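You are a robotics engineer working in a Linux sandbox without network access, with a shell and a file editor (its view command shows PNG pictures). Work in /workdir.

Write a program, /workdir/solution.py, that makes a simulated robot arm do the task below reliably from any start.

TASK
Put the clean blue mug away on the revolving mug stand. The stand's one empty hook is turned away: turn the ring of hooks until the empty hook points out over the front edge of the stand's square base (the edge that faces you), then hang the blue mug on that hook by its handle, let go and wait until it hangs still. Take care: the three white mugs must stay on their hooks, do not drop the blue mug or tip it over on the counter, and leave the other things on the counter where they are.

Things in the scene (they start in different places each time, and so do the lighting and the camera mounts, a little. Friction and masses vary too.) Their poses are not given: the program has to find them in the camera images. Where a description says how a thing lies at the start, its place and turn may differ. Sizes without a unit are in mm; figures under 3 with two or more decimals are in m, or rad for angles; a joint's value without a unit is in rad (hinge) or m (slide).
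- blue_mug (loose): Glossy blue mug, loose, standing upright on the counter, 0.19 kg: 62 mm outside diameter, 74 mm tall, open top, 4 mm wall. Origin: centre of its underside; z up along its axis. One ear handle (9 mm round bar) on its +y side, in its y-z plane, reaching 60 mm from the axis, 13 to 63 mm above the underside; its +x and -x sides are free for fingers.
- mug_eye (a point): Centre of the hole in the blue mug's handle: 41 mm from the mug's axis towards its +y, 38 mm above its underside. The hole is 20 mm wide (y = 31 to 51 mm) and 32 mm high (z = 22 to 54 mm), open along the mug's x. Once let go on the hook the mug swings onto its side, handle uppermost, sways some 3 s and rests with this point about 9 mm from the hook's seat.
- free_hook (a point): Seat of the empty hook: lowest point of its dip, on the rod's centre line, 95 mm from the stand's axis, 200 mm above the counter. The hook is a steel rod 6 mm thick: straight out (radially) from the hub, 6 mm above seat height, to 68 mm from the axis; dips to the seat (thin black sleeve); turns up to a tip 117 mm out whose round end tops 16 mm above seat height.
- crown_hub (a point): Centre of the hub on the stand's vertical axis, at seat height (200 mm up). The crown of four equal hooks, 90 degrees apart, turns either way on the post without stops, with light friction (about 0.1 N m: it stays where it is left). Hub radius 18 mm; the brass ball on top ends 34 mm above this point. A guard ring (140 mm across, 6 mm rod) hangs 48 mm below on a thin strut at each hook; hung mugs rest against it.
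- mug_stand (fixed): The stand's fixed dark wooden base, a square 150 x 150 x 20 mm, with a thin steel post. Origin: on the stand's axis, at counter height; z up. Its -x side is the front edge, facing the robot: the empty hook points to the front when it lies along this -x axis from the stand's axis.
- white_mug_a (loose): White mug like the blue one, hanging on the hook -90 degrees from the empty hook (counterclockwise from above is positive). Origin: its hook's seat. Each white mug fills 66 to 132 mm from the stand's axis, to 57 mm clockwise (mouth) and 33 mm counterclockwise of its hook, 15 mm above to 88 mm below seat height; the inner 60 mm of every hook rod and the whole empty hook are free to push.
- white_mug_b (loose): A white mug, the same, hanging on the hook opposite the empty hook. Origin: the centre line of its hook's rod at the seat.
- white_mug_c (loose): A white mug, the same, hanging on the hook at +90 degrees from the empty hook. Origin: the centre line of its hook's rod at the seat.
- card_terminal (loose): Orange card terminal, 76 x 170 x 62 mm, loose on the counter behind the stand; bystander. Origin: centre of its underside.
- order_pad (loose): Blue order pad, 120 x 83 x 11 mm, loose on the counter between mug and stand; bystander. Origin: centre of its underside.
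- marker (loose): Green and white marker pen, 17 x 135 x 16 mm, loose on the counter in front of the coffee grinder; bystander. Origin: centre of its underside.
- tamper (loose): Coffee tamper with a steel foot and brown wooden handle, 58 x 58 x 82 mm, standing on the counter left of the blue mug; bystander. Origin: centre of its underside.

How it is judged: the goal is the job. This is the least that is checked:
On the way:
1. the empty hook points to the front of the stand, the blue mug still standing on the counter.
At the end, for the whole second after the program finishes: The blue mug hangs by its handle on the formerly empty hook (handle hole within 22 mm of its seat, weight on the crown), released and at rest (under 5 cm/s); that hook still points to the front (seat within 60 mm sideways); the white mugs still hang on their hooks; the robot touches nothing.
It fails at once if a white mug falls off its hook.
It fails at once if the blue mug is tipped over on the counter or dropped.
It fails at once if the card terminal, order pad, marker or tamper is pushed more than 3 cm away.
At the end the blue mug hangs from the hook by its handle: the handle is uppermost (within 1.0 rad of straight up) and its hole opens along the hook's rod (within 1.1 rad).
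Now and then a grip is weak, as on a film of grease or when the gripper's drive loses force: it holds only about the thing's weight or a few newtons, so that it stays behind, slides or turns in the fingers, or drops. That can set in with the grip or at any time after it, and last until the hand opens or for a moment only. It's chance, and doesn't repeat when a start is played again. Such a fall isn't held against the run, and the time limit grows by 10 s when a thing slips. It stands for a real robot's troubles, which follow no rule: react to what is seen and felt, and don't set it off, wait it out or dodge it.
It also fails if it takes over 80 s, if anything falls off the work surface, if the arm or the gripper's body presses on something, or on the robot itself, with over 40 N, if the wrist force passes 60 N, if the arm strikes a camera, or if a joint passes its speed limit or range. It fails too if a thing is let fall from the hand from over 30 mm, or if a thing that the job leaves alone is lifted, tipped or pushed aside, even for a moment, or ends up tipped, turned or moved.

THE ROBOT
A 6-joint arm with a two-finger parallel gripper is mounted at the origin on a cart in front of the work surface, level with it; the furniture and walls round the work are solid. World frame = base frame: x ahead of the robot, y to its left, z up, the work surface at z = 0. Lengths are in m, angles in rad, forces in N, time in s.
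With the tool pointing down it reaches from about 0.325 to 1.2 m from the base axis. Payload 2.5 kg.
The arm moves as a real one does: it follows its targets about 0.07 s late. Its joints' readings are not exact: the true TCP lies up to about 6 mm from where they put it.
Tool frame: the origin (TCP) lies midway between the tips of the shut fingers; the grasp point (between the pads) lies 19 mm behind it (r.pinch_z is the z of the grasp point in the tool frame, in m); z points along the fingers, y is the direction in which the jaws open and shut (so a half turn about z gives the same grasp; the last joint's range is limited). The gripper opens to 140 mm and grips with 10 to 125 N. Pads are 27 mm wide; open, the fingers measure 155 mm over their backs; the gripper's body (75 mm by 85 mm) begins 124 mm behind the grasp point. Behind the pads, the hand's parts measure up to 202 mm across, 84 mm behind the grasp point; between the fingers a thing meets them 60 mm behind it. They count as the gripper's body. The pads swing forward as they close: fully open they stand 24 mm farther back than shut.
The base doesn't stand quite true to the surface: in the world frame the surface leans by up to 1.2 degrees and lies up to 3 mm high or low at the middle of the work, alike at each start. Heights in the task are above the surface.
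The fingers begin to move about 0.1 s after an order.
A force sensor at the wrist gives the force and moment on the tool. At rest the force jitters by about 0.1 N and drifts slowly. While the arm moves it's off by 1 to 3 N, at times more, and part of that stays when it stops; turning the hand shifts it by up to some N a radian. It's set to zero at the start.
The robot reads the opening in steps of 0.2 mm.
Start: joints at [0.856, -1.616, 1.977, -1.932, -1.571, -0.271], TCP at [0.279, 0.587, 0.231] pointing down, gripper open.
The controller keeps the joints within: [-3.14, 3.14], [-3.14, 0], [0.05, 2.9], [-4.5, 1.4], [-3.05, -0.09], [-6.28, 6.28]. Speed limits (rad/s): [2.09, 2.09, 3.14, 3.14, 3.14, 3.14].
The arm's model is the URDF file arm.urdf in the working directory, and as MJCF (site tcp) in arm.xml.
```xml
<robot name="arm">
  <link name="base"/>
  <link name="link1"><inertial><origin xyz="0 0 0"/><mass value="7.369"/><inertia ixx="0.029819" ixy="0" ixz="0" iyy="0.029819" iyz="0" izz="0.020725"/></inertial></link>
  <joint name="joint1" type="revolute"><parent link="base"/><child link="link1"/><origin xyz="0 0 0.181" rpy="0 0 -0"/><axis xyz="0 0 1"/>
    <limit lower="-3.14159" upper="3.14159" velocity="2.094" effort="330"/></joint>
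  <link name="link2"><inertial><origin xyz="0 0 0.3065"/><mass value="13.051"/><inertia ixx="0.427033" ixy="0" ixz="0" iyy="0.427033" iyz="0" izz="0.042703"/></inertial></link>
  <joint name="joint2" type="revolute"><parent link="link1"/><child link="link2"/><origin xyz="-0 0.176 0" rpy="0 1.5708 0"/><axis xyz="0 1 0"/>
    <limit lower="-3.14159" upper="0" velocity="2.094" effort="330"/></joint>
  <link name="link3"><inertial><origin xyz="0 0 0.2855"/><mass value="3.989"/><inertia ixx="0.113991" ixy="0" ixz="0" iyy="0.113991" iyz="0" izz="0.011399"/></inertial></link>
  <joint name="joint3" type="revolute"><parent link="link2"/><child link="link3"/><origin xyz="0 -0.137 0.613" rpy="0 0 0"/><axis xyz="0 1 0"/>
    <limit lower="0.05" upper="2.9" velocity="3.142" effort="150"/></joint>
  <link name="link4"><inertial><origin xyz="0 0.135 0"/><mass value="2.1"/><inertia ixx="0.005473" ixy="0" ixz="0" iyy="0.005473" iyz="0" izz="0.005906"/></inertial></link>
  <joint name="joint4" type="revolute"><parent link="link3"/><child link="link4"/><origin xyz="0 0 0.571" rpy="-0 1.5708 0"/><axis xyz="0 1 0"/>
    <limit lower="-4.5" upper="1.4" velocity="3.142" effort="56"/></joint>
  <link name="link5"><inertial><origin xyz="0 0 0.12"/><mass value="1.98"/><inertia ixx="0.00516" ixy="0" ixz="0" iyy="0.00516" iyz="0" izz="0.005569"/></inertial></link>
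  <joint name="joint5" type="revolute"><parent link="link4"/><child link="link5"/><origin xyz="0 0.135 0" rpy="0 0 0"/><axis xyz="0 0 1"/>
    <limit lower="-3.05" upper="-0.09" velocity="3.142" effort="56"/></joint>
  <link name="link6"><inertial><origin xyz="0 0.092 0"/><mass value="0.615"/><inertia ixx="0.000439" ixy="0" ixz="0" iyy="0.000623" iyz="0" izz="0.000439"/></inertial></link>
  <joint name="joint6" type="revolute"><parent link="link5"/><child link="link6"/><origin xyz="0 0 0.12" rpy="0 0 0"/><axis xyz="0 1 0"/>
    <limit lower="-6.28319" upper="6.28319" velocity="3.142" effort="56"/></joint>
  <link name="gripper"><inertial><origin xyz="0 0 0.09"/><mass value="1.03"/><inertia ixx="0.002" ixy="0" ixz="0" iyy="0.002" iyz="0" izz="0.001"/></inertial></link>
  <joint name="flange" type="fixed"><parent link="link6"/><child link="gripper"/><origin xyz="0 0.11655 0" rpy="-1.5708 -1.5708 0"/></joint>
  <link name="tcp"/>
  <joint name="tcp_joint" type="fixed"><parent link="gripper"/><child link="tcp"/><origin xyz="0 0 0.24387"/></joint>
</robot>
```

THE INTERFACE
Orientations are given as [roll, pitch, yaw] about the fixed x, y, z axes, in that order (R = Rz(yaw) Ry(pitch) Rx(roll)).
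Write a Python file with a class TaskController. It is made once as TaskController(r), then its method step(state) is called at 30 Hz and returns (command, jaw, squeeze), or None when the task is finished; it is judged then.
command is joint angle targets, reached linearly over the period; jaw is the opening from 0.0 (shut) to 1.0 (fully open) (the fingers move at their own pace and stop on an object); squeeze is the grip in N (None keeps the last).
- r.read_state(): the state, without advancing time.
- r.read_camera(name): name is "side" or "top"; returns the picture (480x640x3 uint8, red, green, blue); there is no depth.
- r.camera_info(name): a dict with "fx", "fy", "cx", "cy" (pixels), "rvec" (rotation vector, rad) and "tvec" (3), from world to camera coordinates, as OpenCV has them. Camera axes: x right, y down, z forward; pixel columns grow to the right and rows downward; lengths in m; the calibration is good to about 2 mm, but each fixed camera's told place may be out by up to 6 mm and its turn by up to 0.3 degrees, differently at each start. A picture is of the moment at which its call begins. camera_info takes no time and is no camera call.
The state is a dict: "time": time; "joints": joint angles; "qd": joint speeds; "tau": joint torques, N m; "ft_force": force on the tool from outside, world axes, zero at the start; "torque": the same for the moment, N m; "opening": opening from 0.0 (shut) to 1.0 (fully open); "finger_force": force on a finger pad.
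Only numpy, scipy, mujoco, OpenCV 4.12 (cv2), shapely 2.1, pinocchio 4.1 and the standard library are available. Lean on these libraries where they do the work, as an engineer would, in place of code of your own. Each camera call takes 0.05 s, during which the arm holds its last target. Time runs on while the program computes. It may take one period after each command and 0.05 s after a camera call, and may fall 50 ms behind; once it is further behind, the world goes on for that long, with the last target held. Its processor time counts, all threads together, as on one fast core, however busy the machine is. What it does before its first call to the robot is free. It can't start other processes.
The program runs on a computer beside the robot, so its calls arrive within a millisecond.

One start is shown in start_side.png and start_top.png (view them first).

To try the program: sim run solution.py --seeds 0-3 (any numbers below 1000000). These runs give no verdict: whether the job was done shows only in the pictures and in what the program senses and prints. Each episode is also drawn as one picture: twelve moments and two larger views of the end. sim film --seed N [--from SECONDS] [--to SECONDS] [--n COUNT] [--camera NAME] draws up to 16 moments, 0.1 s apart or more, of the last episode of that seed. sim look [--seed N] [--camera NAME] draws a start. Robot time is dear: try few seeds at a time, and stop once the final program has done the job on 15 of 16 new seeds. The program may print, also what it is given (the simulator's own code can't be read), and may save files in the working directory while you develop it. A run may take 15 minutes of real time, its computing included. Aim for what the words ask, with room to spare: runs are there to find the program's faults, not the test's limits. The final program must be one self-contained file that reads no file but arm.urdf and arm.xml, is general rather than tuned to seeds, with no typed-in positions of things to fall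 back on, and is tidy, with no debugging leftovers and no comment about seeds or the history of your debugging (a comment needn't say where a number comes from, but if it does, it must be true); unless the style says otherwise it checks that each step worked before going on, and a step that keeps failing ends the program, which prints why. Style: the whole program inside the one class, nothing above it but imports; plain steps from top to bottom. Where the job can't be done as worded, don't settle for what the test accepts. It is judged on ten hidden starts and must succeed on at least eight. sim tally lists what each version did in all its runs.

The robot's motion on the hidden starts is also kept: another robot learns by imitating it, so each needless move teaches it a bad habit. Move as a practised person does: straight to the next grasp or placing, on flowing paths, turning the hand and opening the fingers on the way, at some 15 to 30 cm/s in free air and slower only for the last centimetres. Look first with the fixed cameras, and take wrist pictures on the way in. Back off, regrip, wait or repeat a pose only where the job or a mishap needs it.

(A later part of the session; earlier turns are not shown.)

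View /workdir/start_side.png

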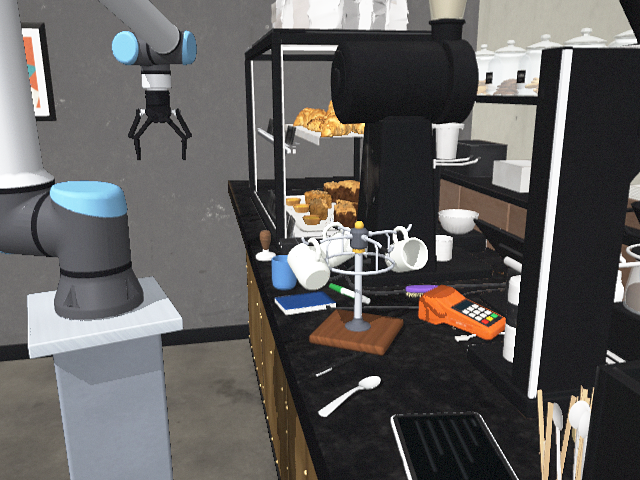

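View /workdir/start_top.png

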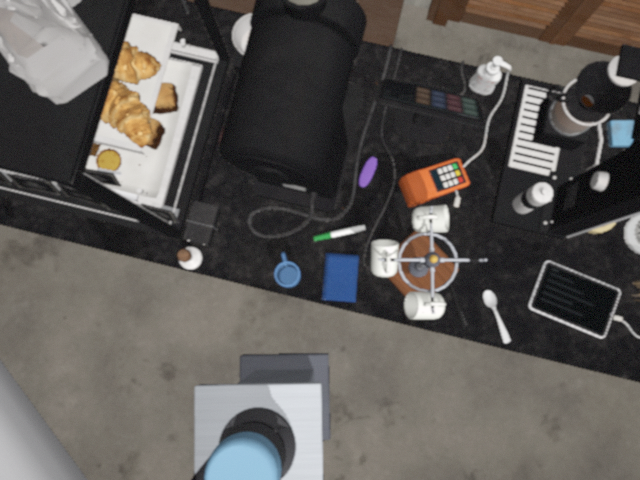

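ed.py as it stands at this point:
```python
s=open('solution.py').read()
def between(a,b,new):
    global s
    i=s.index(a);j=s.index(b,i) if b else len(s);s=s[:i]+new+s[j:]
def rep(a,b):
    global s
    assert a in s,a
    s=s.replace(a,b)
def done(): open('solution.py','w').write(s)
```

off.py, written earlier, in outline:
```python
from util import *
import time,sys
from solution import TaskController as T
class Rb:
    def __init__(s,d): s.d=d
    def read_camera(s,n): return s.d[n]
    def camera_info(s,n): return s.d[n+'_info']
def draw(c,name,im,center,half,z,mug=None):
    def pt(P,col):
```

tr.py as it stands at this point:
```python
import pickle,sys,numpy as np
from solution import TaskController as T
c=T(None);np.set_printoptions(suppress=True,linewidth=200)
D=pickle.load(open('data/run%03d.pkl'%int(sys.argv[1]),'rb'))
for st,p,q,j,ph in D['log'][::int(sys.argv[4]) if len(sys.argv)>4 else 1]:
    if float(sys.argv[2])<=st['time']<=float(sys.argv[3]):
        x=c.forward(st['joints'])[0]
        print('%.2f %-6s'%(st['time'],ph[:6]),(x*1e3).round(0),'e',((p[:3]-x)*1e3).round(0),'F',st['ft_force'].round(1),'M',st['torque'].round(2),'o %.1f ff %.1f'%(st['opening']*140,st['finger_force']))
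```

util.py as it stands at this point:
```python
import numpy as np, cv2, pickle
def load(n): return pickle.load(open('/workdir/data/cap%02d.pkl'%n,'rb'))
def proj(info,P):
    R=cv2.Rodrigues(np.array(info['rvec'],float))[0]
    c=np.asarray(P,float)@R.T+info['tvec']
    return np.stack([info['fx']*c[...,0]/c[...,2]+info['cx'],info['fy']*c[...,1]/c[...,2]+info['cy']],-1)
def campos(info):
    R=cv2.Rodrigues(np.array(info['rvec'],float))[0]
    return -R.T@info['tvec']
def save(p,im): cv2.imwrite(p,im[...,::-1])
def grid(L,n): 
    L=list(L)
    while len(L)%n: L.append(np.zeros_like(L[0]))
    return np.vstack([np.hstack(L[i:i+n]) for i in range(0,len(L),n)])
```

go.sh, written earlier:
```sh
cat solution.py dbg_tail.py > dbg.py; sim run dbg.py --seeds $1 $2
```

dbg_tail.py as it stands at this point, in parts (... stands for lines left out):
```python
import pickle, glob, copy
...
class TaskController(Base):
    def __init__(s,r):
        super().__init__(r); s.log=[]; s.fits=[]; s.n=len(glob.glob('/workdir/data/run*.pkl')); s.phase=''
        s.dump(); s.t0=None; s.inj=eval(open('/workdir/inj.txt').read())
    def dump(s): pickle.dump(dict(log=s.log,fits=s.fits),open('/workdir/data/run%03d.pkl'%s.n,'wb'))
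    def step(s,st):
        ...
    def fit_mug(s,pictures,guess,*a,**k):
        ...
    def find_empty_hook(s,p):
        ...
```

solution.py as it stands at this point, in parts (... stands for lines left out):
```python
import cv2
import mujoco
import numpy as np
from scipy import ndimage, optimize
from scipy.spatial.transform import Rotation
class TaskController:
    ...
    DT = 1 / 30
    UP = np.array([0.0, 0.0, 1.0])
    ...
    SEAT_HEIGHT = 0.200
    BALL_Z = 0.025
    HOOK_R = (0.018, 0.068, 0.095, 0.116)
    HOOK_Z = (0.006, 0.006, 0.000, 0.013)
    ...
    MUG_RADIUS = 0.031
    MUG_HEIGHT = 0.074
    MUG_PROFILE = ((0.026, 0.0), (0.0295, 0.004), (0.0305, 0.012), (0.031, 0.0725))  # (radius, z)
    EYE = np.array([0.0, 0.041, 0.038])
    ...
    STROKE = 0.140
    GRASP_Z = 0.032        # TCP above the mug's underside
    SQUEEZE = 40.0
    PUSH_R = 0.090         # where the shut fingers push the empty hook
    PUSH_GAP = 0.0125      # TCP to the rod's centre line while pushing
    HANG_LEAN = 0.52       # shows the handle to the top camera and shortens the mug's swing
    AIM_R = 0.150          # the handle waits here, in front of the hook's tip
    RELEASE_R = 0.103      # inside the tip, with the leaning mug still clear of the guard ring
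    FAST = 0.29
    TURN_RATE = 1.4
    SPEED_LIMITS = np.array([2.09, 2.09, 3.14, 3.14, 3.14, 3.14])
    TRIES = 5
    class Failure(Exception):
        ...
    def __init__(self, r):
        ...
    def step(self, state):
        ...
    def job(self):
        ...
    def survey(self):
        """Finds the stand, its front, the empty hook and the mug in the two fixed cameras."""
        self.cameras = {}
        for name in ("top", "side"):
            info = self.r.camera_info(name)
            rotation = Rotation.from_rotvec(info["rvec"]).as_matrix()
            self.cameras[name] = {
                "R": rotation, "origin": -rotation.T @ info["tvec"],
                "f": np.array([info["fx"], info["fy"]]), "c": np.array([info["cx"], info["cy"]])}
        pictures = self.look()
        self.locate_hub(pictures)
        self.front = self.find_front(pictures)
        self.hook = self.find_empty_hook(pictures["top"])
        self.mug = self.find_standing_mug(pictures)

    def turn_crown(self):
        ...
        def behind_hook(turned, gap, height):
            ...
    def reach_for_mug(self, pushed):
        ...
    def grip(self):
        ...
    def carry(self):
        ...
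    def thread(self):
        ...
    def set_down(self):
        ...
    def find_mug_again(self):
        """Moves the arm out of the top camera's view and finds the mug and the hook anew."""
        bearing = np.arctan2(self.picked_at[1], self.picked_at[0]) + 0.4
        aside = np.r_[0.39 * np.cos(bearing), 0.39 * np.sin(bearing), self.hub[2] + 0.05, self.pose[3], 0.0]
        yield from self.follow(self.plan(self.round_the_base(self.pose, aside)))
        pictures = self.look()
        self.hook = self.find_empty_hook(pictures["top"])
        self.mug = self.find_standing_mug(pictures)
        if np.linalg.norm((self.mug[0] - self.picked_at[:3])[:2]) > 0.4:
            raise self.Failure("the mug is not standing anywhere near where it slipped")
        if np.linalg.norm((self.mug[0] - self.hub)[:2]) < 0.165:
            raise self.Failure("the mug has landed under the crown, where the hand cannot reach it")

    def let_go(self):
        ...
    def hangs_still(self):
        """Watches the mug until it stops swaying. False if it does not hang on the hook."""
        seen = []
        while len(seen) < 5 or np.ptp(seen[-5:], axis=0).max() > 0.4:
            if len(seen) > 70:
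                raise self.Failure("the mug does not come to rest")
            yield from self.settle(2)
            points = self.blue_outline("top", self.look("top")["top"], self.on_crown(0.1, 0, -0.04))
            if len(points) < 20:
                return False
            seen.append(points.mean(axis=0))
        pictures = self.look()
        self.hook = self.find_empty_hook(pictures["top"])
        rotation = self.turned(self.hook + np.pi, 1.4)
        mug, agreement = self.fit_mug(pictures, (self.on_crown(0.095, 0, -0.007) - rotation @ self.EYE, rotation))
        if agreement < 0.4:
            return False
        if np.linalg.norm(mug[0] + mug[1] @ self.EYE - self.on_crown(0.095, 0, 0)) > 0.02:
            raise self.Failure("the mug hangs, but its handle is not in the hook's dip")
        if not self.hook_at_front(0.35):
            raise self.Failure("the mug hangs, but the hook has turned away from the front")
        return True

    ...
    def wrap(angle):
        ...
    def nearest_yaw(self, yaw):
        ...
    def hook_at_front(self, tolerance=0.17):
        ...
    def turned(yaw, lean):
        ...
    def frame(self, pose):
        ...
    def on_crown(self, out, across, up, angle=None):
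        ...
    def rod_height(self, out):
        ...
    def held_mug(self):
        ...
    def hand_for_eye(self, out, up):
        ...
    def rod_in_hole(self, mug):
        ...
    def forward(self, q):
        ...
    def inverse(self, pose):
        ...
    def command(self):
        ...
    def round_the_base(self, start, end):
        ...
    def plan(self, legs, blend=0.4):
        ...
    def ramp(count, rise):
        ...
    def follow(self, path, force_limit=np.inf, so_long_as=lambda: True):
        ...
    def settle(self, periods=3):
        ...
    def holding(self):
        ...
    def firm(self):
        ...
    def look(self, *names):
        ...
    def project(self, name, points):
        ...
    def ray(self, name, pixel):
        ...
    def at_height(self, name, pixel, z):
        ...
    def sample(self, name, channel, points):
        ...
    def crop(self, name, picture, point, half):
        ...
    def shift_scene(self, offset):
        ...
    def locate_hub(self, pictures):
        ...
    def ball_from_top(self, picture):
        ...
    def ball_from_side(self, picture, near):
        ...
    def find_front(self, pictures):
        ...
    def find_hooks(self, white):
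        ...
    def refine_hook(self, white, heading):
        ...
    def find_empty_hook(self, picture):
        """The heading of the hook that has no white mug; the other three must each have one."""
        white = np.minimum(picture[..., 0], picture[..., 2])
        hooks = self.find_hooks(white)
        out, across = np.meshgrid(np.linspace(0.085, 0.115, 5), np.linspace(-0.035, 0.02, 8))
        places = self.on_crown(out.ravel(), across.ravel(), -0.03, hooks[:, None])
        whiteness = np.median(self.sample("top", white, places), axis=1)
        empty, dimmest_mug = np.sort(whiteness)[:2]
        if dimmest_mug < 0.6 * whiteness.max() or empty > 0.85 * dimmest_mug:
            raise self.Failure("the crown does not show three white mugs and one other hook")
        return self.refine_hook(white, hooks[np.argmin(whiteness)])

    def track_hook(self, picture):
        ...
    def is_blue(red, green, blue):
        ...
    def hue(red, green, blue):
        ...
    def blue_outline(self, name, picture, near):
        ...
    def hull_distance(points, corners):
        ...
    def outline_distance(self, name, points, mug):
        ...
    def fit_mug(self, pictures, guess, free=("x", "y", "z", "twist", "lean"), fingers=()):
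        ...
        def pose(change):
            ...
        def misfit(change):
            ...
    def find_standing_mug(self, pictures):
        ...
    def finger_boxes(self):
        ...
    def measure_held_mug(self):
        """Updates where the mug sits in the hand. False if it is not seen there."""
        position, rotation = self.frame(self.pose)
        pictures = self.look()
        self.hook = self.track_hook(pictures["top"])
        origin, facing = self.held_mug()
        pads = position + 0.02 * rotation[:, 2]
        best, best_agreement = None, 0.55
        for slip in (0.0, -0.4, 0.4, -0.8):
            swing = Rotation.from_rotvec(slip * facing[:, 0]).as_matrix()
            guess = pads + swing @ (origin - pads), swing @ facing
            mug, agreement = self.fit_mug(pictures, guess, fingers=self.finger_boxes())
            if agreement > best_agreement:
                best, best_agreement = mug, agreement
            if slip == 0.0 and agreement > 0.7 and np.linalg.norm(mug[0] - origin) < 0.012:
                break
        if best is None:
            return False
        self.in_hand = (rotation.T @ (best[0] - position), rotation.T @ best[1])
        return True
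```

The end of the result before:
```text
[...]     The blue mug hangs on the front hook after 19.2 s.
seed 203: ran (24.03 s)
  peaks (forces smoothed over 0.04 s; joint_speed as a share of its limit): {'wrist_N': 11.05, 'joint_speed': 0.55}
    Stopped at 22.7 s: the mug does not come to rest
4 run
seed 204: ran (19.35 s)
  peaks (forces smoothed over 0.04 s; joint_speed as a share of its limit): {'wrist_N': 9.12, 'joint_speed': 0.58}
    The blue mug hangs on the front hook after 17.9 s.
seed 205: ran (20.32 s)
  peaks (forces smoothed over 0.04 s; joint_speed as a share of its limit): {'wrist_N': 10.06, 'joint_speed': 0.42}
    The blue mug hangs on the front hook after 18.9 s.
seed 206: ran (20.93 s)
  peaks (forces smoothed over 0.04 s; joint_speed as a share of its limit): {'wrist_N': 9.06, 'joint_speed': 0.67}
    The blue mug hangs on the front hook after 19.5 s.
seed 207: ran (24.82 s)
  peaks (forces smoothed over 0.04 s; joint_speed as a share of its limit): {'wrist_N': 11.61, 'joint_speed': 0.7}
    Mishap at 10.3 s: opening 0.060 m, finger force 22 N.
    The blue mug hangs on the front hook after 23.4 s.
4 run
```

```bash
cd /workdir; cp $(ls -t pics/film_*_203.png | head -1) pics/f.png; python3 - <<'E'
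s=open('dbg_tail.py').read()
s+='''    def blue_outline(s,name,pic,near):
        P=super().blue_outline(name,pic,near)
        if s.phase=='hangs_still' and name=='top' and len(P):
            s.fits.append(dict(pictures={'top':pic},still=1,k={},near=near,cameras=s.cameras,hub=s.hub,hook=s.hook,front=s.front)); print('   ',len(P),P.mean(0).round(2),end='')
        return P
'''
open('dbg_tail.py','w').write(s)
E
bash go.sh 203-203
```

View /workdir/pics/f.png

```text
seed 203: stopped at 22.73 s: the program stopped with an error, or used up its computing time (22.73 s)
  peaks (forces smoothed over 0.04 s; joint_speed as a share of its limit): {'wrist_N': 11.05, 'joint_speed': 0.55}
  printed:
    Traceback (most recent call last):
      File "/workdir/dbg.py", line 720, in step
        if out is None: print('run',s.n); s.dump()
                                          ~~~~~~^^
      File "/workdir/dbg.py", line 706, in dump
        def dump(s): pickle.dump(dict(log=s.log,fits=s.fits),open('/workdir/data/run%03d.pkl'%s.n,'wb'))
                     ~~~~~~~~~~~^^^^^^^^^^^^^^^^^^^^^^^^^^^^^^^^^^^^^^^^^^^^^^^^^^^^^^^^^^^^^^^^^^^^^^^^
    OSError: [Errno 27] File too large
      hook-front 94.6
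      0.00 fit 0.99 d_eye [ 1.6 -0.4  0. ] rot [0.  0.  0.9] eye [-244.5 -229.4 -162.1]
      0.00 fit 0.85 d_eye [-0.1  0.1  3.6] rot [0. 0. 0.] eye [-244.5 -229.3 -158.6]
    0.00 turn_crown
    6.87 reach_for_mug
      hook-front -2.5
    9.45 grip
    9.78 carry
    11.75 thread
      11.85 fit 0.92 d_eye [ 4.   1.3 -2.8] rot [-1.8 -0.  -1.9] eye [154.    1.9  17.2]
      13.22 fit 0.88 d_eye [ 1.  -0.5 -0.5] rot [-0.6  0.   0.9] eye [104.   -0.6  -1.6]
    13.22 let_go
    14.45 hangs_still
        112 [402.25 299.83]    125 [400.81 297.16]    121 [396.35 293.39]    118 [397.05 294.44]    119 [400.91 297.98]    121 [401.53 297.3 ]    121 [397.44 294.71]    117 [396.31 294.17]    123 [398.96 297.49]    114 [400.05 296.31]    124 [398.88 296.15]    122 [397.33 295.31]    121 [398.09 296.12]    120 [399.04 296.07]    119 [399.38 295.57]    122 [398.94 296.67]    118 [397.97 296.4 ]    114 [397.85 295.24]    128 [398.95 296.47]    122 [398.87 296.35]    116 [398.99 295.52]    122 [397.88 295.98]    119 [398.15 295.61]    118 [399.07 295.6 ]    118 [399.   295.81]    127 [399.18 296.09]    125 [398.11 296.19]    119 [398.53 295.84]    114 [398.12 295.2 ]    128 [399.03 296.5 ]    122 [398.98 295.62]    118 [398.75 295.54]    118 [398.54 295.56]    123 [398.62 296.1 ]    125 [398.72 296.35]    128 [399.05 296.5 ]    113 [398.6 295.8]    124 [398.72 296.56]    121 [398.71 296.33]    125 [399.05 296.56]    123 [398.74 296.57]    116 [398.95 295.55]    127 [399.33 296.61]    128 [398.94 296.16]    121 [398.74 296.11]    123 [398.83 296.76]    122 [398.39 296.15]    126 [398.8  296.28]    117 [398.87 295.84]    117 [398.9  295.74]    125 [398.66 296.37]    125 [398.8  296.49]    120 [398.53 296.44]    128 [398.95 296.3 ]    130 [399.18 296.6 ]    124 [398.81 296.06]    121 [399.49 295.73]    115 [398.52 295.53]    125 [398.33 296.21]    118 [398.83 295.71]    121 [398.28 296.47]    123 [398.42 296.3 ]    122 [398.48 296.07]    112 [398.23 295.29]    121 [398.85 296.12]    125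 [398.62 296.28]    126 [398.99 296.56]    125 [398.75 296.39]    116 [398.61 295.92]    126 [398.8  296.42]    125 [398.68 295.98]Stopped at 22.7 s: the mug does not come to rest
    22.68 end
    run 21
seed 203 drawn, picture: /workdir/pics/film_54_203.png
1 run
```

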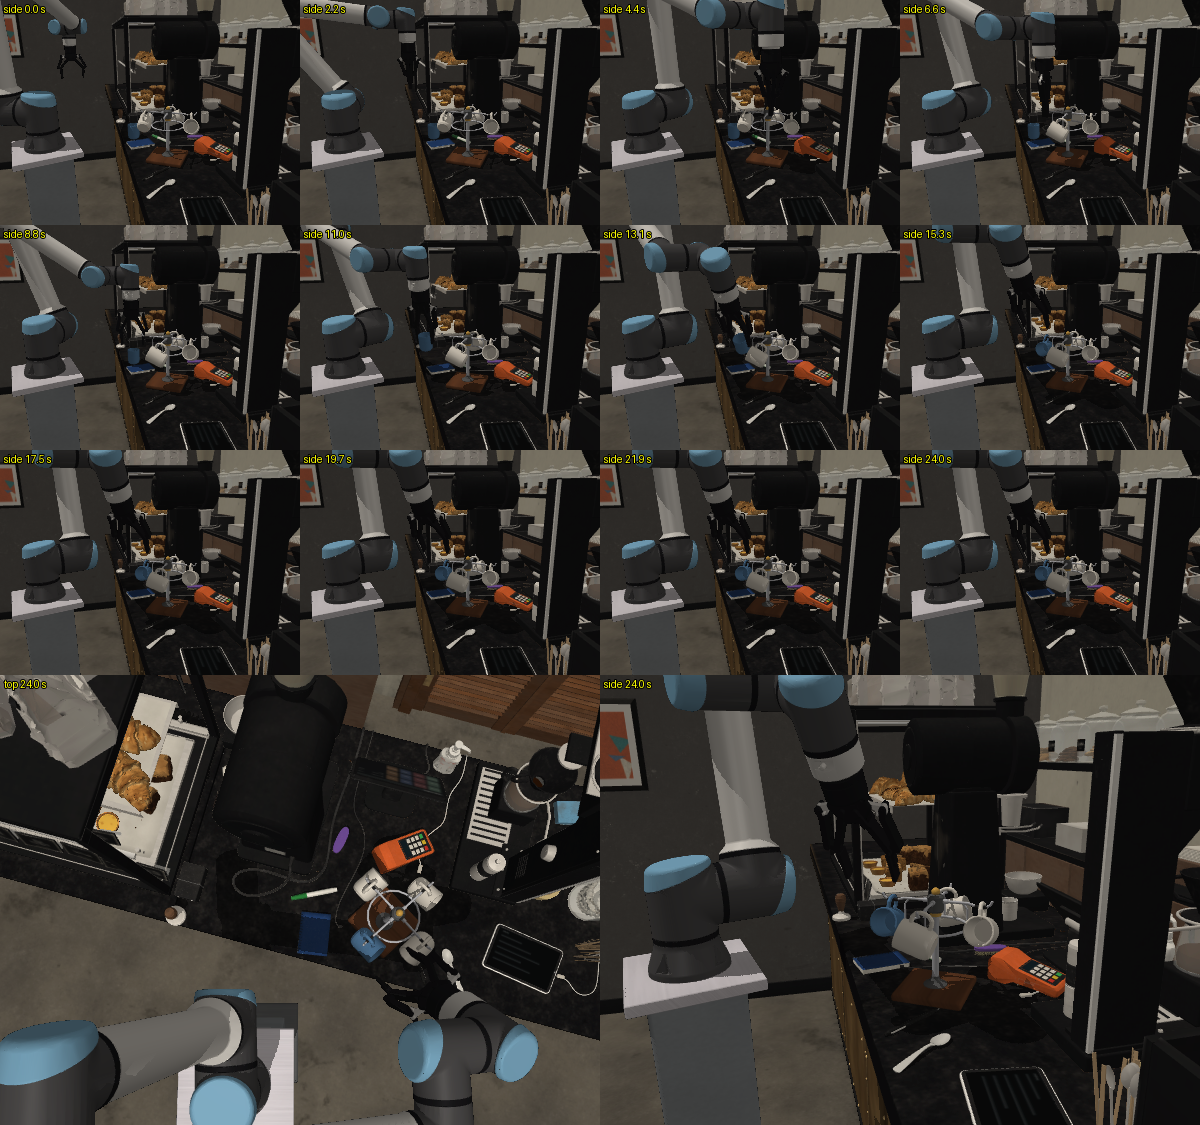

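```bash
cd /workdir; rm -f data/run021.pkl; python3 - <<'E'
from ed import *
between('''            points = self.blue_outline("top", self.look("top")''','''        pictures = self.look()
        self.hook = self.find_empty_hook(pictures["top"])
        rotation''','''            (red, _, blue), _ = self.crop("top", self.look("top")["top"], self.on_crown(0.1, 0, -0.04), 26)
            blueness = np.clip(blue - red - 20, 0, 20)
            if np.count_nonzero(blueness) < 300:
                return False
            seen.append(ndimage.center_of_mass(blueness))
''')
done()
s=open('dbg_tail.py').read()
s=s[:s.index("    def blue_outline")]
open('dbg_tail.py','w').write(s)
E
bash go.sh 203-203 | tail -8
cat > wh.py <<'E'
from off import *
import glob
for fn in sorted(glob.glob('data/run*.pkl')):
  D=pickle.load(open(fn,'rb'));c=T(None);F=[f for f in D['fits'] if 'top' in f['pictures']]
  if not F: continue
  o=[]
  for f in (F[0],F[-1]):
    for k in('cameras','hub','hook','front'): setattr(c,k,f[k])
    p=f['pictures']['top'];white=np.minimum(p[...,0],p[...,2]);hooks=c.hook+np.arange(4)*np.pi/2
    out, across = np.meshgrid(np.linspace(0.085, 0.115, 5), np.linspace(-0.035, 0.02, 8))
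    o.append(np.median(c.sample('top',white,c.on_crown(out.ravel(),across.ravel(),-.03,hooks[:,None])),1).round())
  print(fn[8:11],*o)
E
python3 wh.py
```

```text
    26.10 hangs_still
      hook-front -0.9
      28.85 fit 0.71 d_eye [ 2.3 -2.9 -1.4] rot [-7.1 -0.2 -2.5] eye [97.3 -2.9 -8.4]
    The blue mug hangs on the front hook after 28.9 s.
    28.85 end
    run 21
seed 203 drawn, picture: /workdir/pics/film_55_203.png
1 run
000 [ 37. 215. 216. 209.] [ 88. 195. 217. 218.]
001 [ 37. 216. 215. 208.] [116. 212. 217. 219.]
002 [ 36. 197. 200. 200.] [ 97. 212. 207. 208.]
003 [ 36. 206. 220. 220.] [ 36. 206. 220. 220.]
004 [ 39. 204. 209. 209.] [ 39. 204. 209. 209.]
005 [ 36. 206. 220. 220.] [119. 211. 222. 226.]
006 [ 39. 204. 209. 209.] [101. 197. 213. 215.]
007 [ 43. 228. 233. 230.] [101. 219. 231. 232.]
008 [ 46. 224. 230. 228.] [111. 222. 230. 230.]
009 [ 57. 218. 222. 222.] [110. 228. 226. 228.]
010 [ 40. 219. 220. 210.] [103. 215. 222. 221.]
013 [ 43. 228. 233. 230.] [ 52. 221. 227. 230.]
014 [ 42. 234. 236. 234.] [ 42. 234. 236. 234.]
015 [ 42. 234. 236. 234.] [105. 229. 237. 239.]
016 [ 38. 220. 218. 207.] [104. 216. 212. 225.]
017 [ 43. 228. 233. 230.] [ 43. 228. 233. 230.]
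018 [ 46. 206. 210. 207.] [ 46. 206. 210. 207.]
019 [ 46. 206. 210. 207.] [109. 215. 224. 225.]
020 [ 42. 234. 236. 234.] [104. 228. 237. 239.]
021 [ 38. 209. 203. 212.] [106. 150. 207. 210.]
```

```bash
cd /workdir; sed -i 's/dimmest_mug < 0.6 \* whiteness.max() or empty > 0.85/dimmest_mug < 0.5 * whiteness.max() or empty > 0.9/' solution.py; python3 - <<'E'
import pickle
D=pickle.load(open('data/run021.pkl','rb'));p=''
for st,_,_,_,ph in D['log']:
    if ph!=p: print(round(st['time'],2),ph,end='; ');p=ph
E
echo; python3 tr.py 21 9.7 16.5 3
```

View /workdir/pics/film_55_203.png

```text
0.0 turn_crown; 6.87 reach_for_mug; 9.45 grip; 9.78 carry; 10.02 let_go; 11.15 hangs_still; 11.22 find_mug_again; 12.37 reach_for_mug; 14.23 grip; 14.57 carry; 15.5 set_down; 16.88 let_go; 18.02 hangs_still; 18.08 find_mug_again; 19.2 reach_for_mug; 21.07 grip; 21.4 carry; 23.37 thread; 24.87 let_go; 26.1 hangs_still; 28.85 end; 
9.75 grip   [ 425. -111.   36.] e [-0.  0. -0.] F [ 0.1  2.9 12.2] M [0.71 1.12 0.03] o 59.5 ff 39.2
9.85 carry  [ 426. -112.   36.] e [-0.  0.  0.] F [2.1 0.4 3.6] M [-0.16 -0.09  0.03] o 59.3 ff 40.6
9.95 carry  [ 425. -111.   36.] e [ 0. -0.  3.] F [ 1.4  0.8 -3.1] M [-0.07  0.09  0.05] o 59.3 ff 40.7
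10.05 let_go [ 425. -111.   39.] e [ 0. -0.  2.] F [ 0.9  1.1 -0.6] M [0.03 0.1  0.02] o 60.0 ff 10.3
10.15 let_go [ 425. -111.   41.] e [-0.  0. -0.] F [1.3 0.8 0. ] M [-0.04  0.04  0.03] o 66.1 ff 0.0
10.25 let_go [ 425. -111.   41.] e [-0.  0.  0.] F [ 1.2  0.7 -0.1] M [-0.03  0.05  0.03] o 90.0 ff 0.0
10.35 let_go [ 425. -111.   42.] e [ 0. -0.  4.] F [ 1.3  0.2 -1. ] M [-0.04  0.05  0.03] o 92.0 ff 0.0
10.45 let_go [ 425. -111.   46.] e [ 0. -0. 11.] F [ 0.2  0.5 -1. ] M [-0.03  0.06  0.03] o 92.0 ff 0.0
10.55 let_go [ 425. -111.   58.] e [ 0. -0. 16.] F [ 1.7  1.9 -1.9] M [-0.05  0.06  0.03] o 92.0 ff 0.0
10.65 let_go [ 425. -111.   75.] e [ 0. -0. 17.] F [ 1.   0.9 -2.3] M [-0.04  0.04  0.04] o 92.0 ff 0.0
10.75 let_go [ 425. -111.   93.] e [-0.  0. 17.] F [ 2.   2.3 -0. ] M [-0.04  0.04  0.03] o 92.0 ff 0.0
10.85 let_go [ 425. -111.  111.] e [-0.  0. 16.] F [ 0.8 -0.3  0.6] M [-0.05  0.06  0.03] o 92.0 ff 0.0
10.95 let_go [ 425. -111.  128.] e [-0.  0. 10.] F [-0.7  1.4  1.5] M [-0.04  0.04  0.03] o 92.0 ff 0.0
11.05 let_go [ 426. -112.  138.] e [-0.  0.  3.] F [1.6 1.4 1. ] M [-0.03  0.03  0.02] o 92.0 ff 0.0
11.15 hangs_ [ 426. -112.  141.] e [-0.  0. -0.] F [1.3 0.5 0.3] M [-0.03  0.06  0.03] o 92.0 ff 0.0
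11.30 find_m [ 425. -111.  141.] e [-0.  0.  0.] F [ 1.4  0.8 -0.1] M [-0.06  0.05  0.03] o 92.0 ff 0.0
11.40 find_m [ 425. -110.  142.] e [-1.  5.  3.] F [ 1.7 -0.1 -1. ] M [-0.19  0.01  0.04] o 92.0 ff 0.0
11.50 find_m [ 424. -104.  146.] e [-3. 14.  9.] F [ 1.4 -1.1 -1.7] M [-0.31 -0.01  0.03] o 92.0 ff 0.0
11.60 find_m [420. -89. 156.] e [-5. 21. 14.] F [ 0.2 -1.3 -0.6] M [-0.23  0.01  0.03] o 92.0 ff 0.0
11.70 find_m [415. -66. 170.] e [-5. 22. 15.] F [ 0.  1. -1.] M [-0.05  0.06  0.03] o 92.0 ff 0.0
11.80 find_m [409. -42. 186.] e [-5. 22. 15.] F [-0.1  1.   0.2] M [-0.03  0.04  0.04] o 92.0 ff 0.0
11.90 find_m [404. -19. 202.] e [-5. 22. 15.] F [1.  1.1 0.2] M [-0.04  0.06  0.03] o 92.0 ff 0.0
12.00 find_m [398.   5. 217.] e [-5. 22. 14.] F [1.5 1.  0.1] M [-0.02  0.05  0.03] o 92.0 ff 0.0
12.10 find_m [393.  28. 232.] e [-4. 18. 11.] F [2.4 1.5 0.6] M [0.1  0.08 0.03] o 92.0 ff 0.0
12.20 find_m [388.  46. 244.] e [-2.  8.  5.] F [1.1 2.9 0.5] M [0.23 0.11 0.04] o 92.0 ff 0.0
12.30 find_m [387.  55. 250.] e [-1.  1.  1.] F [0.4 2.2 1.3] M [0.13 0.08 0.03] o 92.0 ff 0.0
12.50 reach_ [386.  56. 250.] e [ 0. -0. -0.] F [ 1.6  0.9 -0. ] M [-0.03  0.05  0.03] o 92.0 ff 0.0
12.60 reach_ [386.  55. 250.] e [ 1. -5. -4.] F [1.3 1.8 0.4] M [0.09 0.08 0.03] o 98.0 ff 0.0
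12.70 reach_ [387.  50. 245.] e [  2. -13. -11.] F [1.8 2.9 1.8] M [0.2  0.09 0.03] o 104.1 ff 0.0
12.80 reach_ [391.  35. 233.] e [  4. -19. -17.] F [0.8 2.7 1.6] M [0.12 0.06 0.03] o 104.1 ff 0.0
12.90 reach_ [395.  15. 215.] e [  4. -21. -18.] F [-0.2  0.7  0.1] M [-0.03  0.05  0.03] o 104.1 ff 0.0
13.00 reach_ [399.  -7. 196.] e [  4. -21. -18.] F [ 0.4 -0.1 -0.1] M [-0.04  0.02  0.02] o 104.1 ff 0.0
13.10 reach_ [404. -29. 178.] e [  4. -21. -18.] F [-0.3  0.1  0.4] M [-0.04  0.03  0.02] o 104.1 ff 0.0
13.20 reach_ [408. -51. 159.] e [  4. -20. -18.] F [2.4 0.6 0.6] M [-0.05  0.03  0.03] o 104.1 ff 0.0
13.30 reach_ [413. -72. 141.] e [  4. -19. -17.] F [3.  0.1 0.6] M [-0.11  0.02  0.03] o 104.1 ff 0.0
13.40 reach_ [416. -92. 122.] e [  2. -12. -16.] F [ 1.6 -1.  -0.1] M [-0.25  0.    0.03] o 104.1 ff 0.0
13.50 reach_ [ 419. -104.  106.] e [  1.  -4. -14.] F [ 2.1 -2.4 -0.9] M [-0.27 -0.01  0.03] o 104.1 ff 0.0
13.60 reach_ [ 420. -108.   91.] e [  0.  -0. -13.] F [ 2.5  0.4 -0. ] M [-0.14  0.02  0.03] o 104.1 ff 0.0
13.70 reach_ [ 420. -108.   77.] e [ -0.   0. -13.] F [3.6 0.9 0.9] M [-0.05  0.04  0.04] o 104.1 ff 0.0
13.80 reach_ [ 420. -108.   64.] e [  0.   0. -11.] F [ 1.3  1.7 -0.8] M [-0.05  0.04  0.04] o 104.1 ff 0.0
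13.90 reach_ [ 420. -108.   52.] e [ 0. -0. -8.] F [1.6 0.8 0.2] M [-0.05  0.04  0.04] o 104.1 ff 0.0
14.00 reach_ [ 420. -108.   44.] e [ 0. -0. -6.] F [ 1.8  0.1 -0.6] M [-0.04  0.05  0.03] o 104.1 ff 0.0
14.10 reach_ [ 420. -108.   38.] e [ 0. -0. -3.] F [ 1.3  0.6 -0.6] M [-0.05  0.04  0.04] o 104.1 ff 0.0
14.20 reach_ [ 420. -108.   35.] e [ 0. -0. -0.] F [ 1.1  1.1 -0.8] M [-0.04  0.05  0.02] o 104.1 ff 0.0
14.30 grip   [ 420. -108.   35.] e [ 0. -0.  0.] F [ 1.3  1.1 -0.2] M [-0.04  0.04  0.03] o 104.1 ff 0.0
14.40 grip   [ 420. -108.   35.] e [ 0. -0.  0.] F [ 1.2  0.8 -0.3] M [-0.05  0.04  0.04] o 90.0 ff 0.0
14.50 grip   [ 420. -108.   35.] e [-0.  0. -0.] F [ 1.6  0.8 -0.1] M [-0.04  0.02  0.04] o 65.1 ff 0.0
14.60 carry  [ 420. -108.   35.] e [-0.  0. -0.] F [1.5 0.4 4.9] M [-0.13  0.03  0.03] o 59.3 ff 40.9
14.70 carry  [ 420. -108.   35.] e [-0.  0.  2.] F [ 1.4  1.  -2.1] M [-0.03  0.05  0.03] o 59.3 ff 40.4
14.80 carry  [ 420. -108.   37.] e [ 0. -0.  6.] F [ 0.9  2.  -2.9] M [-0.04  0.05  0.03] o 59.3 ff 40.4
14.90 carry  [ 419. -108.   44.] e [ 0. -1. 12.] F [ 1.7  0.5 -2.4] M [-0.04  0.05  0.03] o 59.3 ff 40.4
15.00 carry  [ 419. -108.   57.] e [-2. -4. 14.] F [ 1.3  1.1 -1.9] M [ 0.12 -0.04  0.03] o 59.3 ff 40.4
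15.10 carry  [ 416. -113.   71.] e [ -8. -13.  10.] F [ 1.4  3.  -1.6] M [ 0.31 -0.16  0.03] o 59.3 ff 40.4
15.20 carry  [ 408. -128.   81.] e [-13. -21.   5.] F [ 2.1  2.8 -2.2] M [ 0.24 -0.14  0.03] o 59.3 ff 40.4
15.30 carry  [ 394. -150.   87.] e [-14. -23.   4.] F [ 1.5  2.6 -4.1] M [0.02 0.02 0.04] o 59.3 ff 40.4
15.40 carry  [ 379. -173.   92.] e [-13. -21.   9.] F [ 2.3  0.3 -1.1] M [-0.08  0.06  0.02] o 59.3 ff 40.4
15.50 set_do [ 366. -195.  101.] e [ -7. -12.  10.] F [ 2.8  1.2 -1.4] M [-0.09  0.06  0.04] o 59.8 ff 17.4
15.60 set_do [ 359. -206.  111.] e [ 4.  8. -2.] F [-0.9 -3.3  0.3] M [-0.9   0.57  0.02] o 59.0 ff 48.7
15.70 set_do [ 365. -197.  109.] e [13. 22. -6.] F [ 0.3 -2.  -2.8] M [-0.67  0.5   0.04] o 59.0 ff 48.7
15.80 set_do [ 379. -174.  102.] e [16. 26. -7.] F [ 0.8  1.1 -0.4] M [-0.21  0.17  0.05] o 59.0 ff 48.7
15.90 set_do [ 396. -146.   95.] e [15. 24. -6.] F [ 0.4  1.  -1.1] M [-0.    0.04  0.04] o 59.0 ff 48.7
16.00 set_do [ 411. -121.   88.] e [ 8. 12. -3.] F [ 3.1  2.8 -3. ] M [ 0.46 -0.29  0.03] o 59.0 ff 48.7
16.10 set_do [ 419. -109.   85.] e [ 1.  1. -0.] F [ 2.9  3.4 -2.6] M [ 0.37 -0.19  0.03] o 59.0 ff 48.7
16.20 set_do [ 420. -108.   85.] e [ 0. -0.  0.] F [ 1.5  1.  -2.2] M [-0.01  0.02  0.03] o 59.0 ff 48.7
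16.35 set_do [ 420. -108.   85.] e [ 0. -0. -3.] F [ 1.3  0.9 -1.3] M [-0.04  0.04  0.04] o 59.0 ff 48.7
16.45 set_do [ 420. -108.   81.] e [-0.  0. -8.] F [ 0.9  0.9 -0.3] M [-0.06  0.04  0.04] o 59.0 ff 48.7
```

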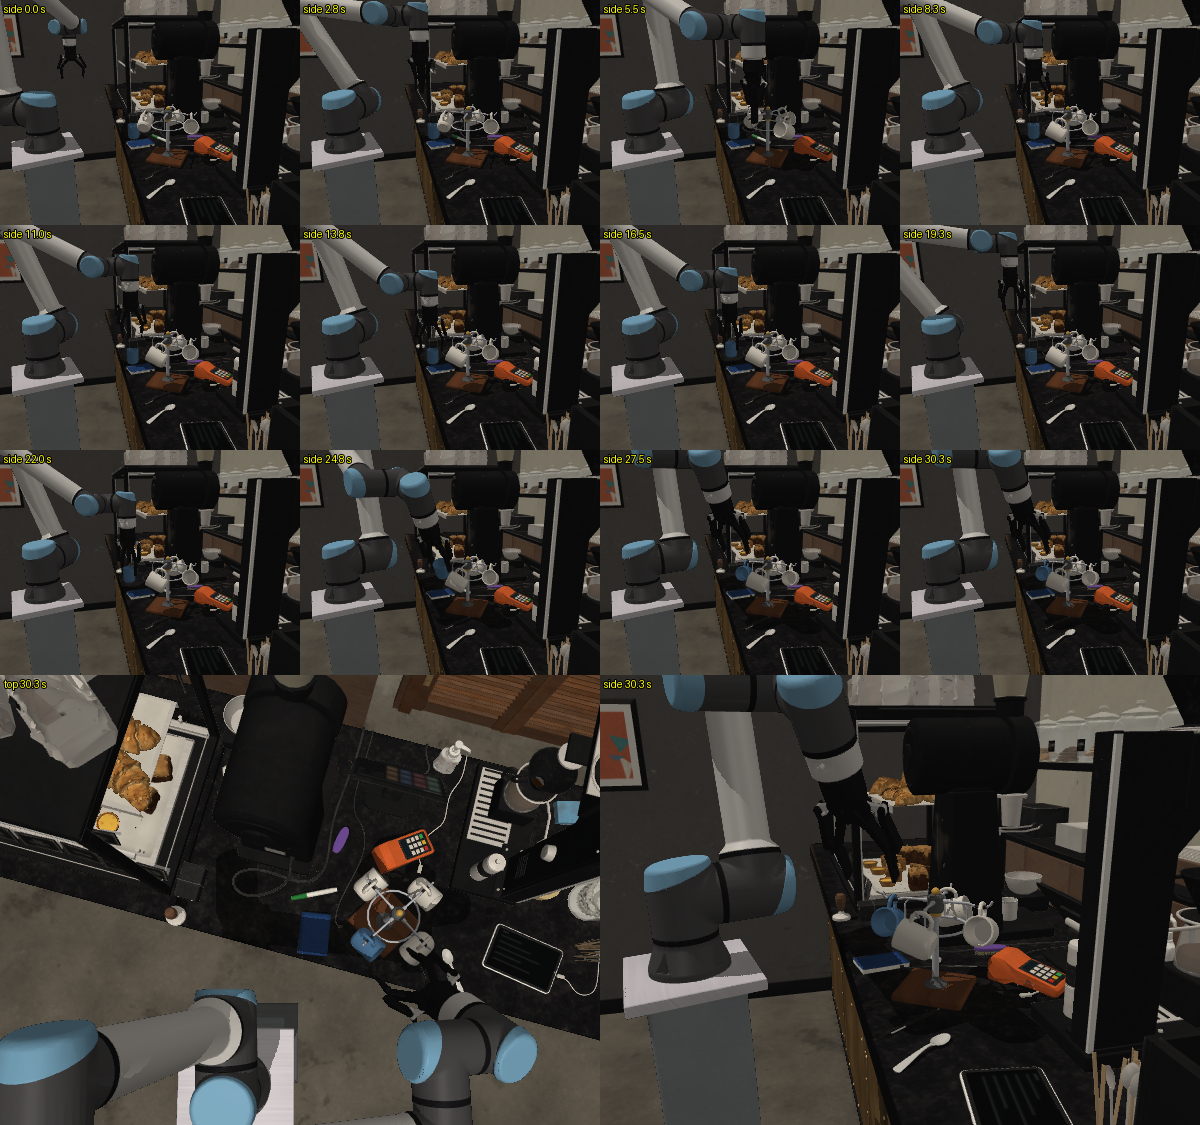

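```bash
cd /workdir; python3 - <<'E'
from ed import *
rep('''        self.hook = self.find_empty_hook(pictures["top"])
        rotation = self.turned(self.hook + np.pi, 1.4)''','''        self.hook = self.track_hook(pictures["top"])
        rotation = self.turned(self.hook + np.pi, 1.4)''')
rep('''        if not self.hook_at_front(0.35):''','''        self.hook = self.find_empty_hook(pictures["top"])
        if not self.hook_at_front(0.35):''')
done()
E
awk 'length>120' solution.py; for r in 300-303 304-307; do sim run solution.py --seeds $r | grep -v -e printed: -e drawn; done
```

```text
seed 300: ran (20.02 s)
  peaks (forces smoothed over 0.04 s; joint_speed as a share of its limit): {'wrist_N': 8.33, 'joint_speed': 0.71}
    The blue mug hangs on the front hook after 18.6 s.
seed 301: ran (18.84 s, 0.07 s of it while the program computed)
  peaks (forces smoothed over 0.04 s; joint_speed as a share of its limit): {'wrist_N': 9.72, 'joint_speed': 0.5}
    The blue mug hangs on the front hook after 17.4 s.
seed 302: ran (19.45 s)
  peaks (forces smoothed over 0.04 s; joint_speed as a share of its limit): {'wrist_N': 7.98, 'joint_speed': 0.47}
    The blue mug hangs on the front hook after 18.0 s.
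seed 303: ran (20.7 s)
  peaks (forces smoothed over 0.04 s; joint_speed as a share of its limit): {'wrist_N': 7.62, 'joint_speed': 0.72}
    The blue mug hangs on the front hook after 19.2 s.
4 run
seed 304: ran (18.65 s)
  peaks (forces smoothed over 0.04 s; joint_speed as a share of its limit): {'wrist_N': 7.64, 'joint_speed': 0.7}
    The blue mug hangs on the front hook after 17.2 s.
seed 305: ran (19.77 s)
  peaks (forces smoothed over 0.04 s; joint_speed as a share of its limit): {'wrist_N': 9.19, 'joint_speed': 0.75}
    The blue mug hangs on the front hook after 18.3 s.
seed 306: ran (19.1 s)
  peaks (forces smoothed over 0.04 s; joint_speed as a share of its limit): {'wrist_N': 10.35, 'joint_speed': 0.42}
    The blue mug hangs on the front hook after 17.6 s.
seed 307: ran (20.58 s)
  peaks (forces smoothed over 0.04 s; joint_speed as a share of its limit): {'wrist_N': 10.56, 'joint_speed': 0.72}
    The blue mug hangs on the front hook after 19.1 s.
4 run
```

```bash
cd /workdir; for r in 308-311 312-315; do sim run solution.py --seeds $r | grep -v -e printed: -e drawn; done; python3 - <<'E'
from util import *
import glob
L=[]
for s in range(300,316):
    im=cv2.imread(sorted(glob.glob('pics/film_*_%d.png'%s))[-1])[...,::-1]
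    o=np.vstack([im[830:1010,150:480],im[850:1030,780:1110]]);o=cv2.resize((255*(o/255.)**.75).astype('u1'),None,fx=1.3,fy=1.3);cv2.putText(o,str(s),(4,18),0,.6,(255,255,0),2);L.append(o)
save('pics/end.png',grid(L,4))
E
sim tally solution.py | tail -8
```

View /workdir/pics/end.png

```text
seed 308: ran (20.28 s)
  peaks (forces smoothed over 0.04 s; joint_speed as a share of its limit): {'wrist_N': 10.76, 'joint_speed': 0.5}
    The blue mug hangs on the front hook after 18.8 s.
seed 309: ran (20.2 s)
  peaks (forces smoothed over 0.04 s; joint_speed as a share of its limit): {'wrist_N': 8.46, 'joint_speed': 0.68}
    The blue mug hangs on the front hook after 18.8 s.
seed 310: ran (20.1 s)
  peaks (forces smoothed over 0.04 s; joint_speed as a share of its limit): {'wrist_N': 9.34, 'joint_speed': 0.45}
    The blue mug hangs on the front hook after 18.6 s.
seed 311: ran (19.57 s)
  peaks (forces smoothed over 0.04 s; joint_speed as a share of its limit): {'wrist_N': 10.54, 'joint_speed': 0.74}
    The blue mug hangs on the front hook after 18.1 s.
4 run
seed 312: ran (19.32 s)
  peaks (forces smoothed over 0.04 s; joint_speed as a share of its limit): {'wrist_N': 8.94, 'joint_speed': 0.43}
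    The blue mug hangs on the front hook after 17.9 s.
seed 313: ran (19.5 s)
  peaks (forces smoothed over 0.04 s; joint_speed as a share of its limit): {'wrist_N': 9.54, 'joint_speed': 0.5}
    The blue mug hangs on the front hook after 18.1 s.
seed 314: ran (18.58 s)
  peaks (forces smoothed over 0.04 s; joint_speed as a share of its limit): {'wrist_N': 9.26, 'joint_speed': 0.48}
    The blue mug hangs on the front hook after 17.1 s.
seed 315: ran (19.7 s)
  peaks (forces smoothed over 0.04 s; joint_speed as a share of its limit): {'wrist_N': 10.09, 'joint_speed': 0.44}
    The blue mug hangs on the front hook after 18.2 s.
4 run
version 8, dbg.py: 3 runs, on seeds 4,8-9; peak wrist force 10 N, highest fall 582 mm, largest shift of a thing to be left alone 25 mm
version 9, solution.py: 8 runs, on seeds 100-107; peak wrist force 45 N, highest fall 3 mm, largest shift of a thing to be left alone 0 mm
version 10, dbg.py: 1 runs, on seeds 102; peak wrist force 66 N, highest fall 0 mm, largest shift of a thing to be left alone 0 mm
version 11, dbg.py: 2 runs, on seeds 8,102; peak wrist force 10 N, highest fall 5 mm, largest shift of a thing to be left alone 0 mm
version 12, solution.py: 8 runs, on seeds 200-207; peak wrist force 12 N, highest fall 3 mm, largest shift of a thing to be left alone 0 mm
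version 13, dbg.py: 1 runs, on seeds 203; peak wrist force 11 N, highest fall 3 mm, largest shift of a thing to be left alone 0 mm
version 14, dbg.py: 1 runs, on seeds 203; peak wrist force 11 N, highest fall 3 mm, largest shift of a thing to be left alone 0 mm
version 15, solution.py as it stands: 16 runs, on seeds 300-315; peak wrist force 11 N, highest fall 3 mm, largest shift of a thing to be left alone 0 mm
```

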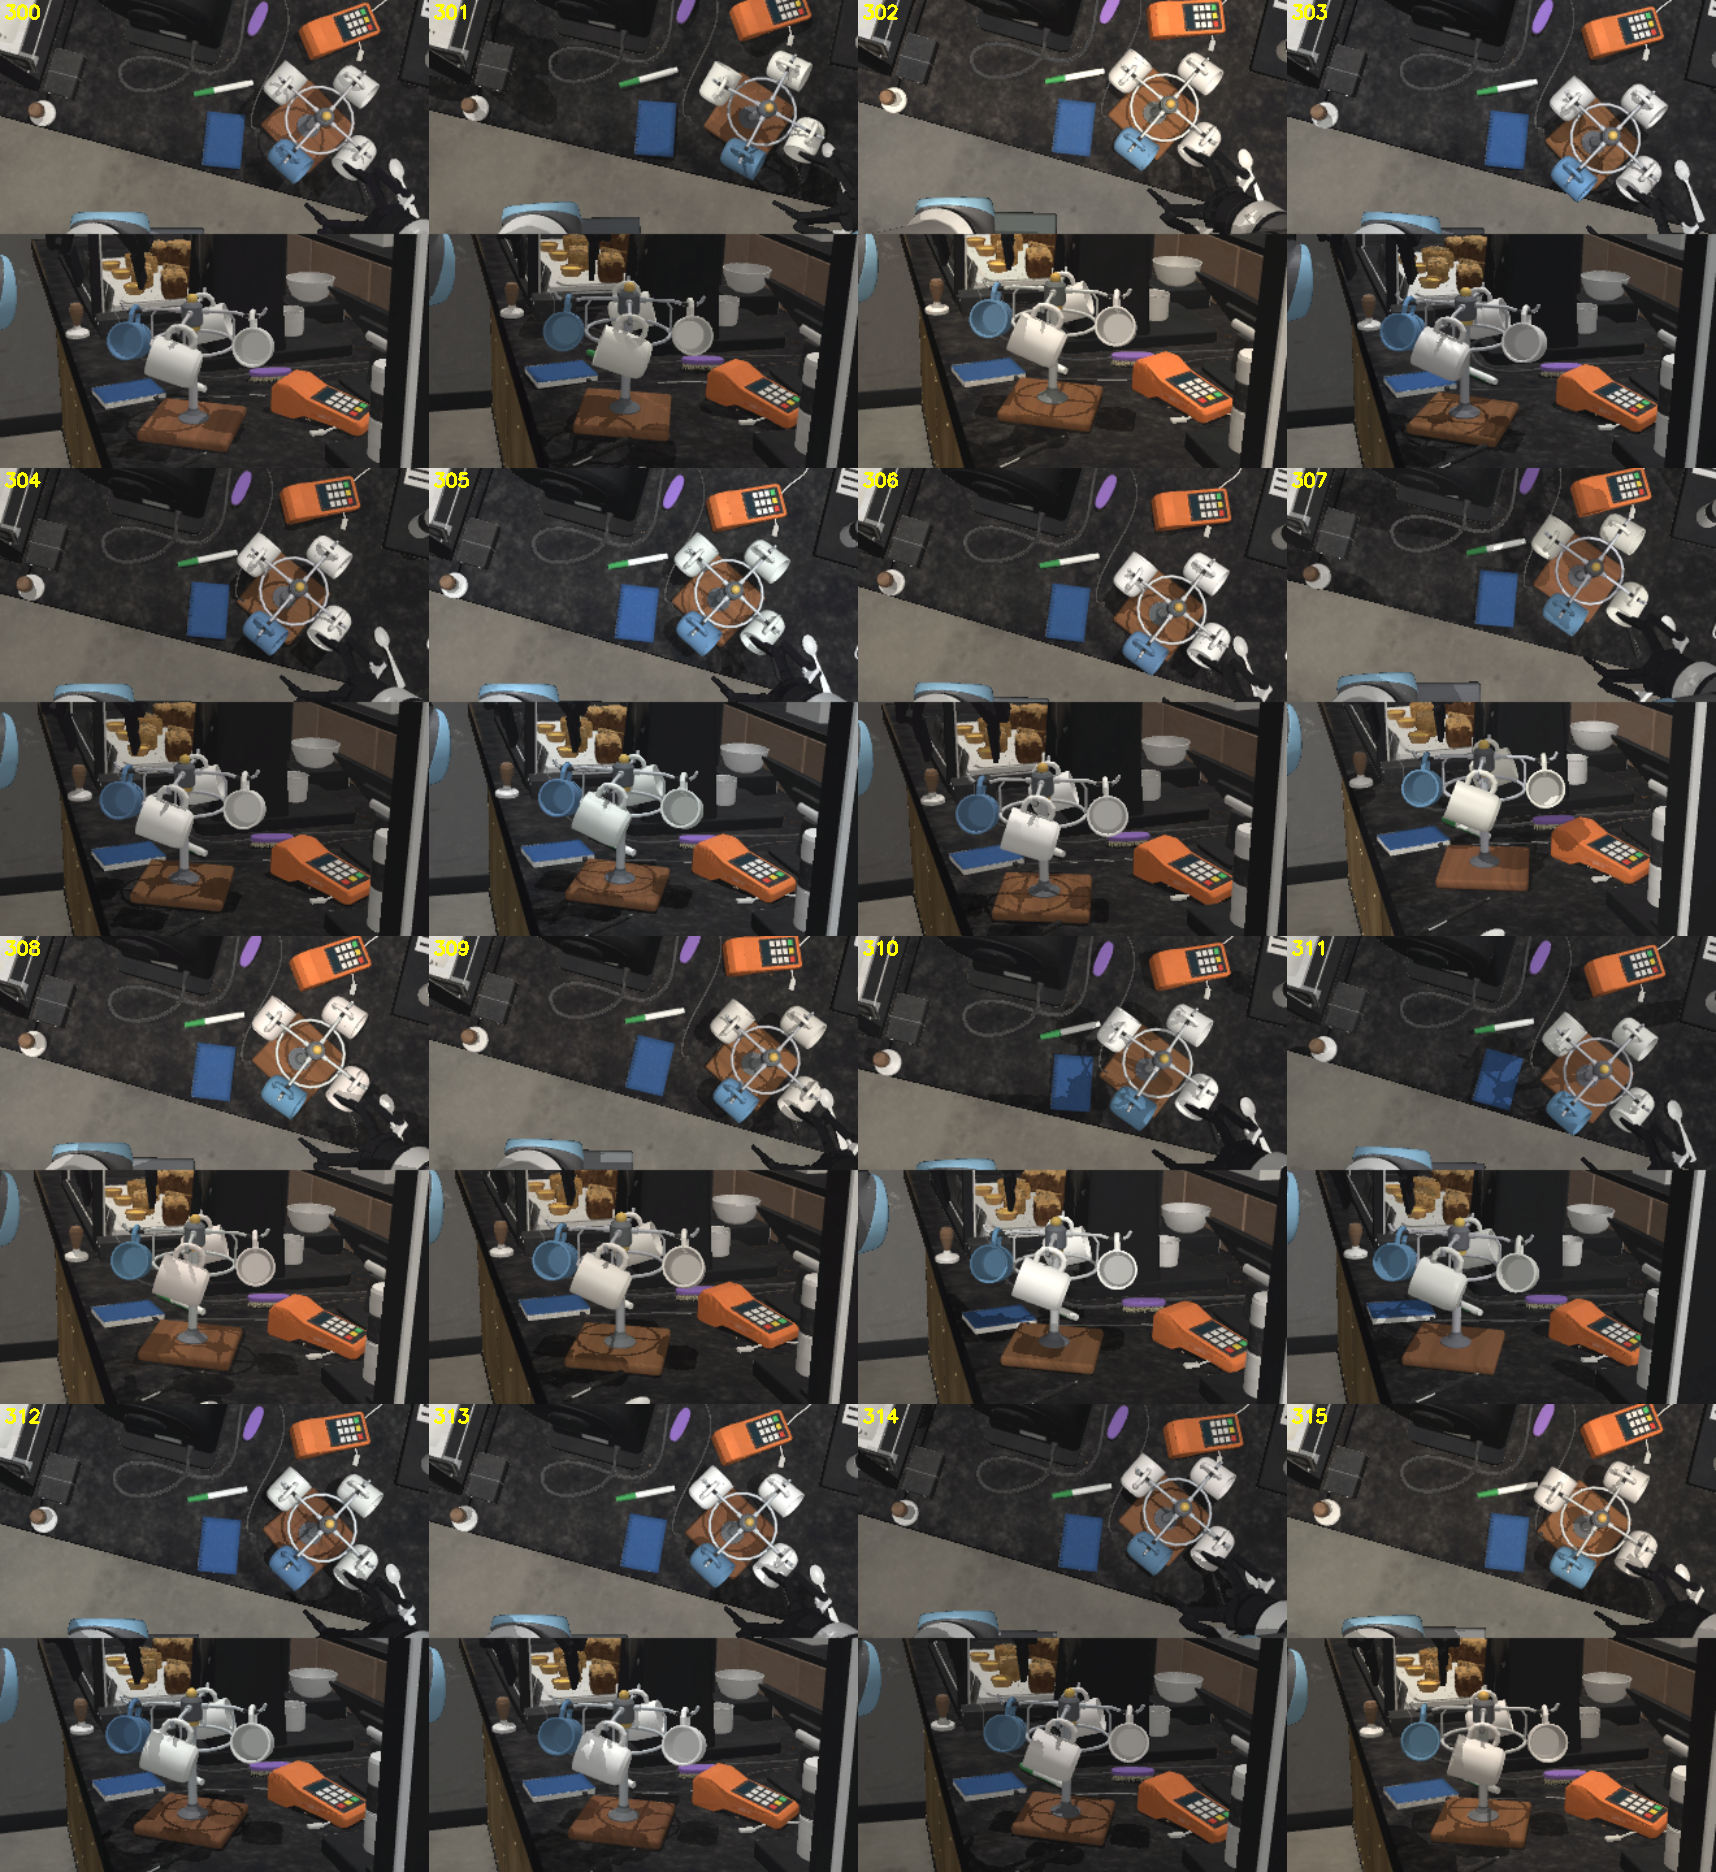

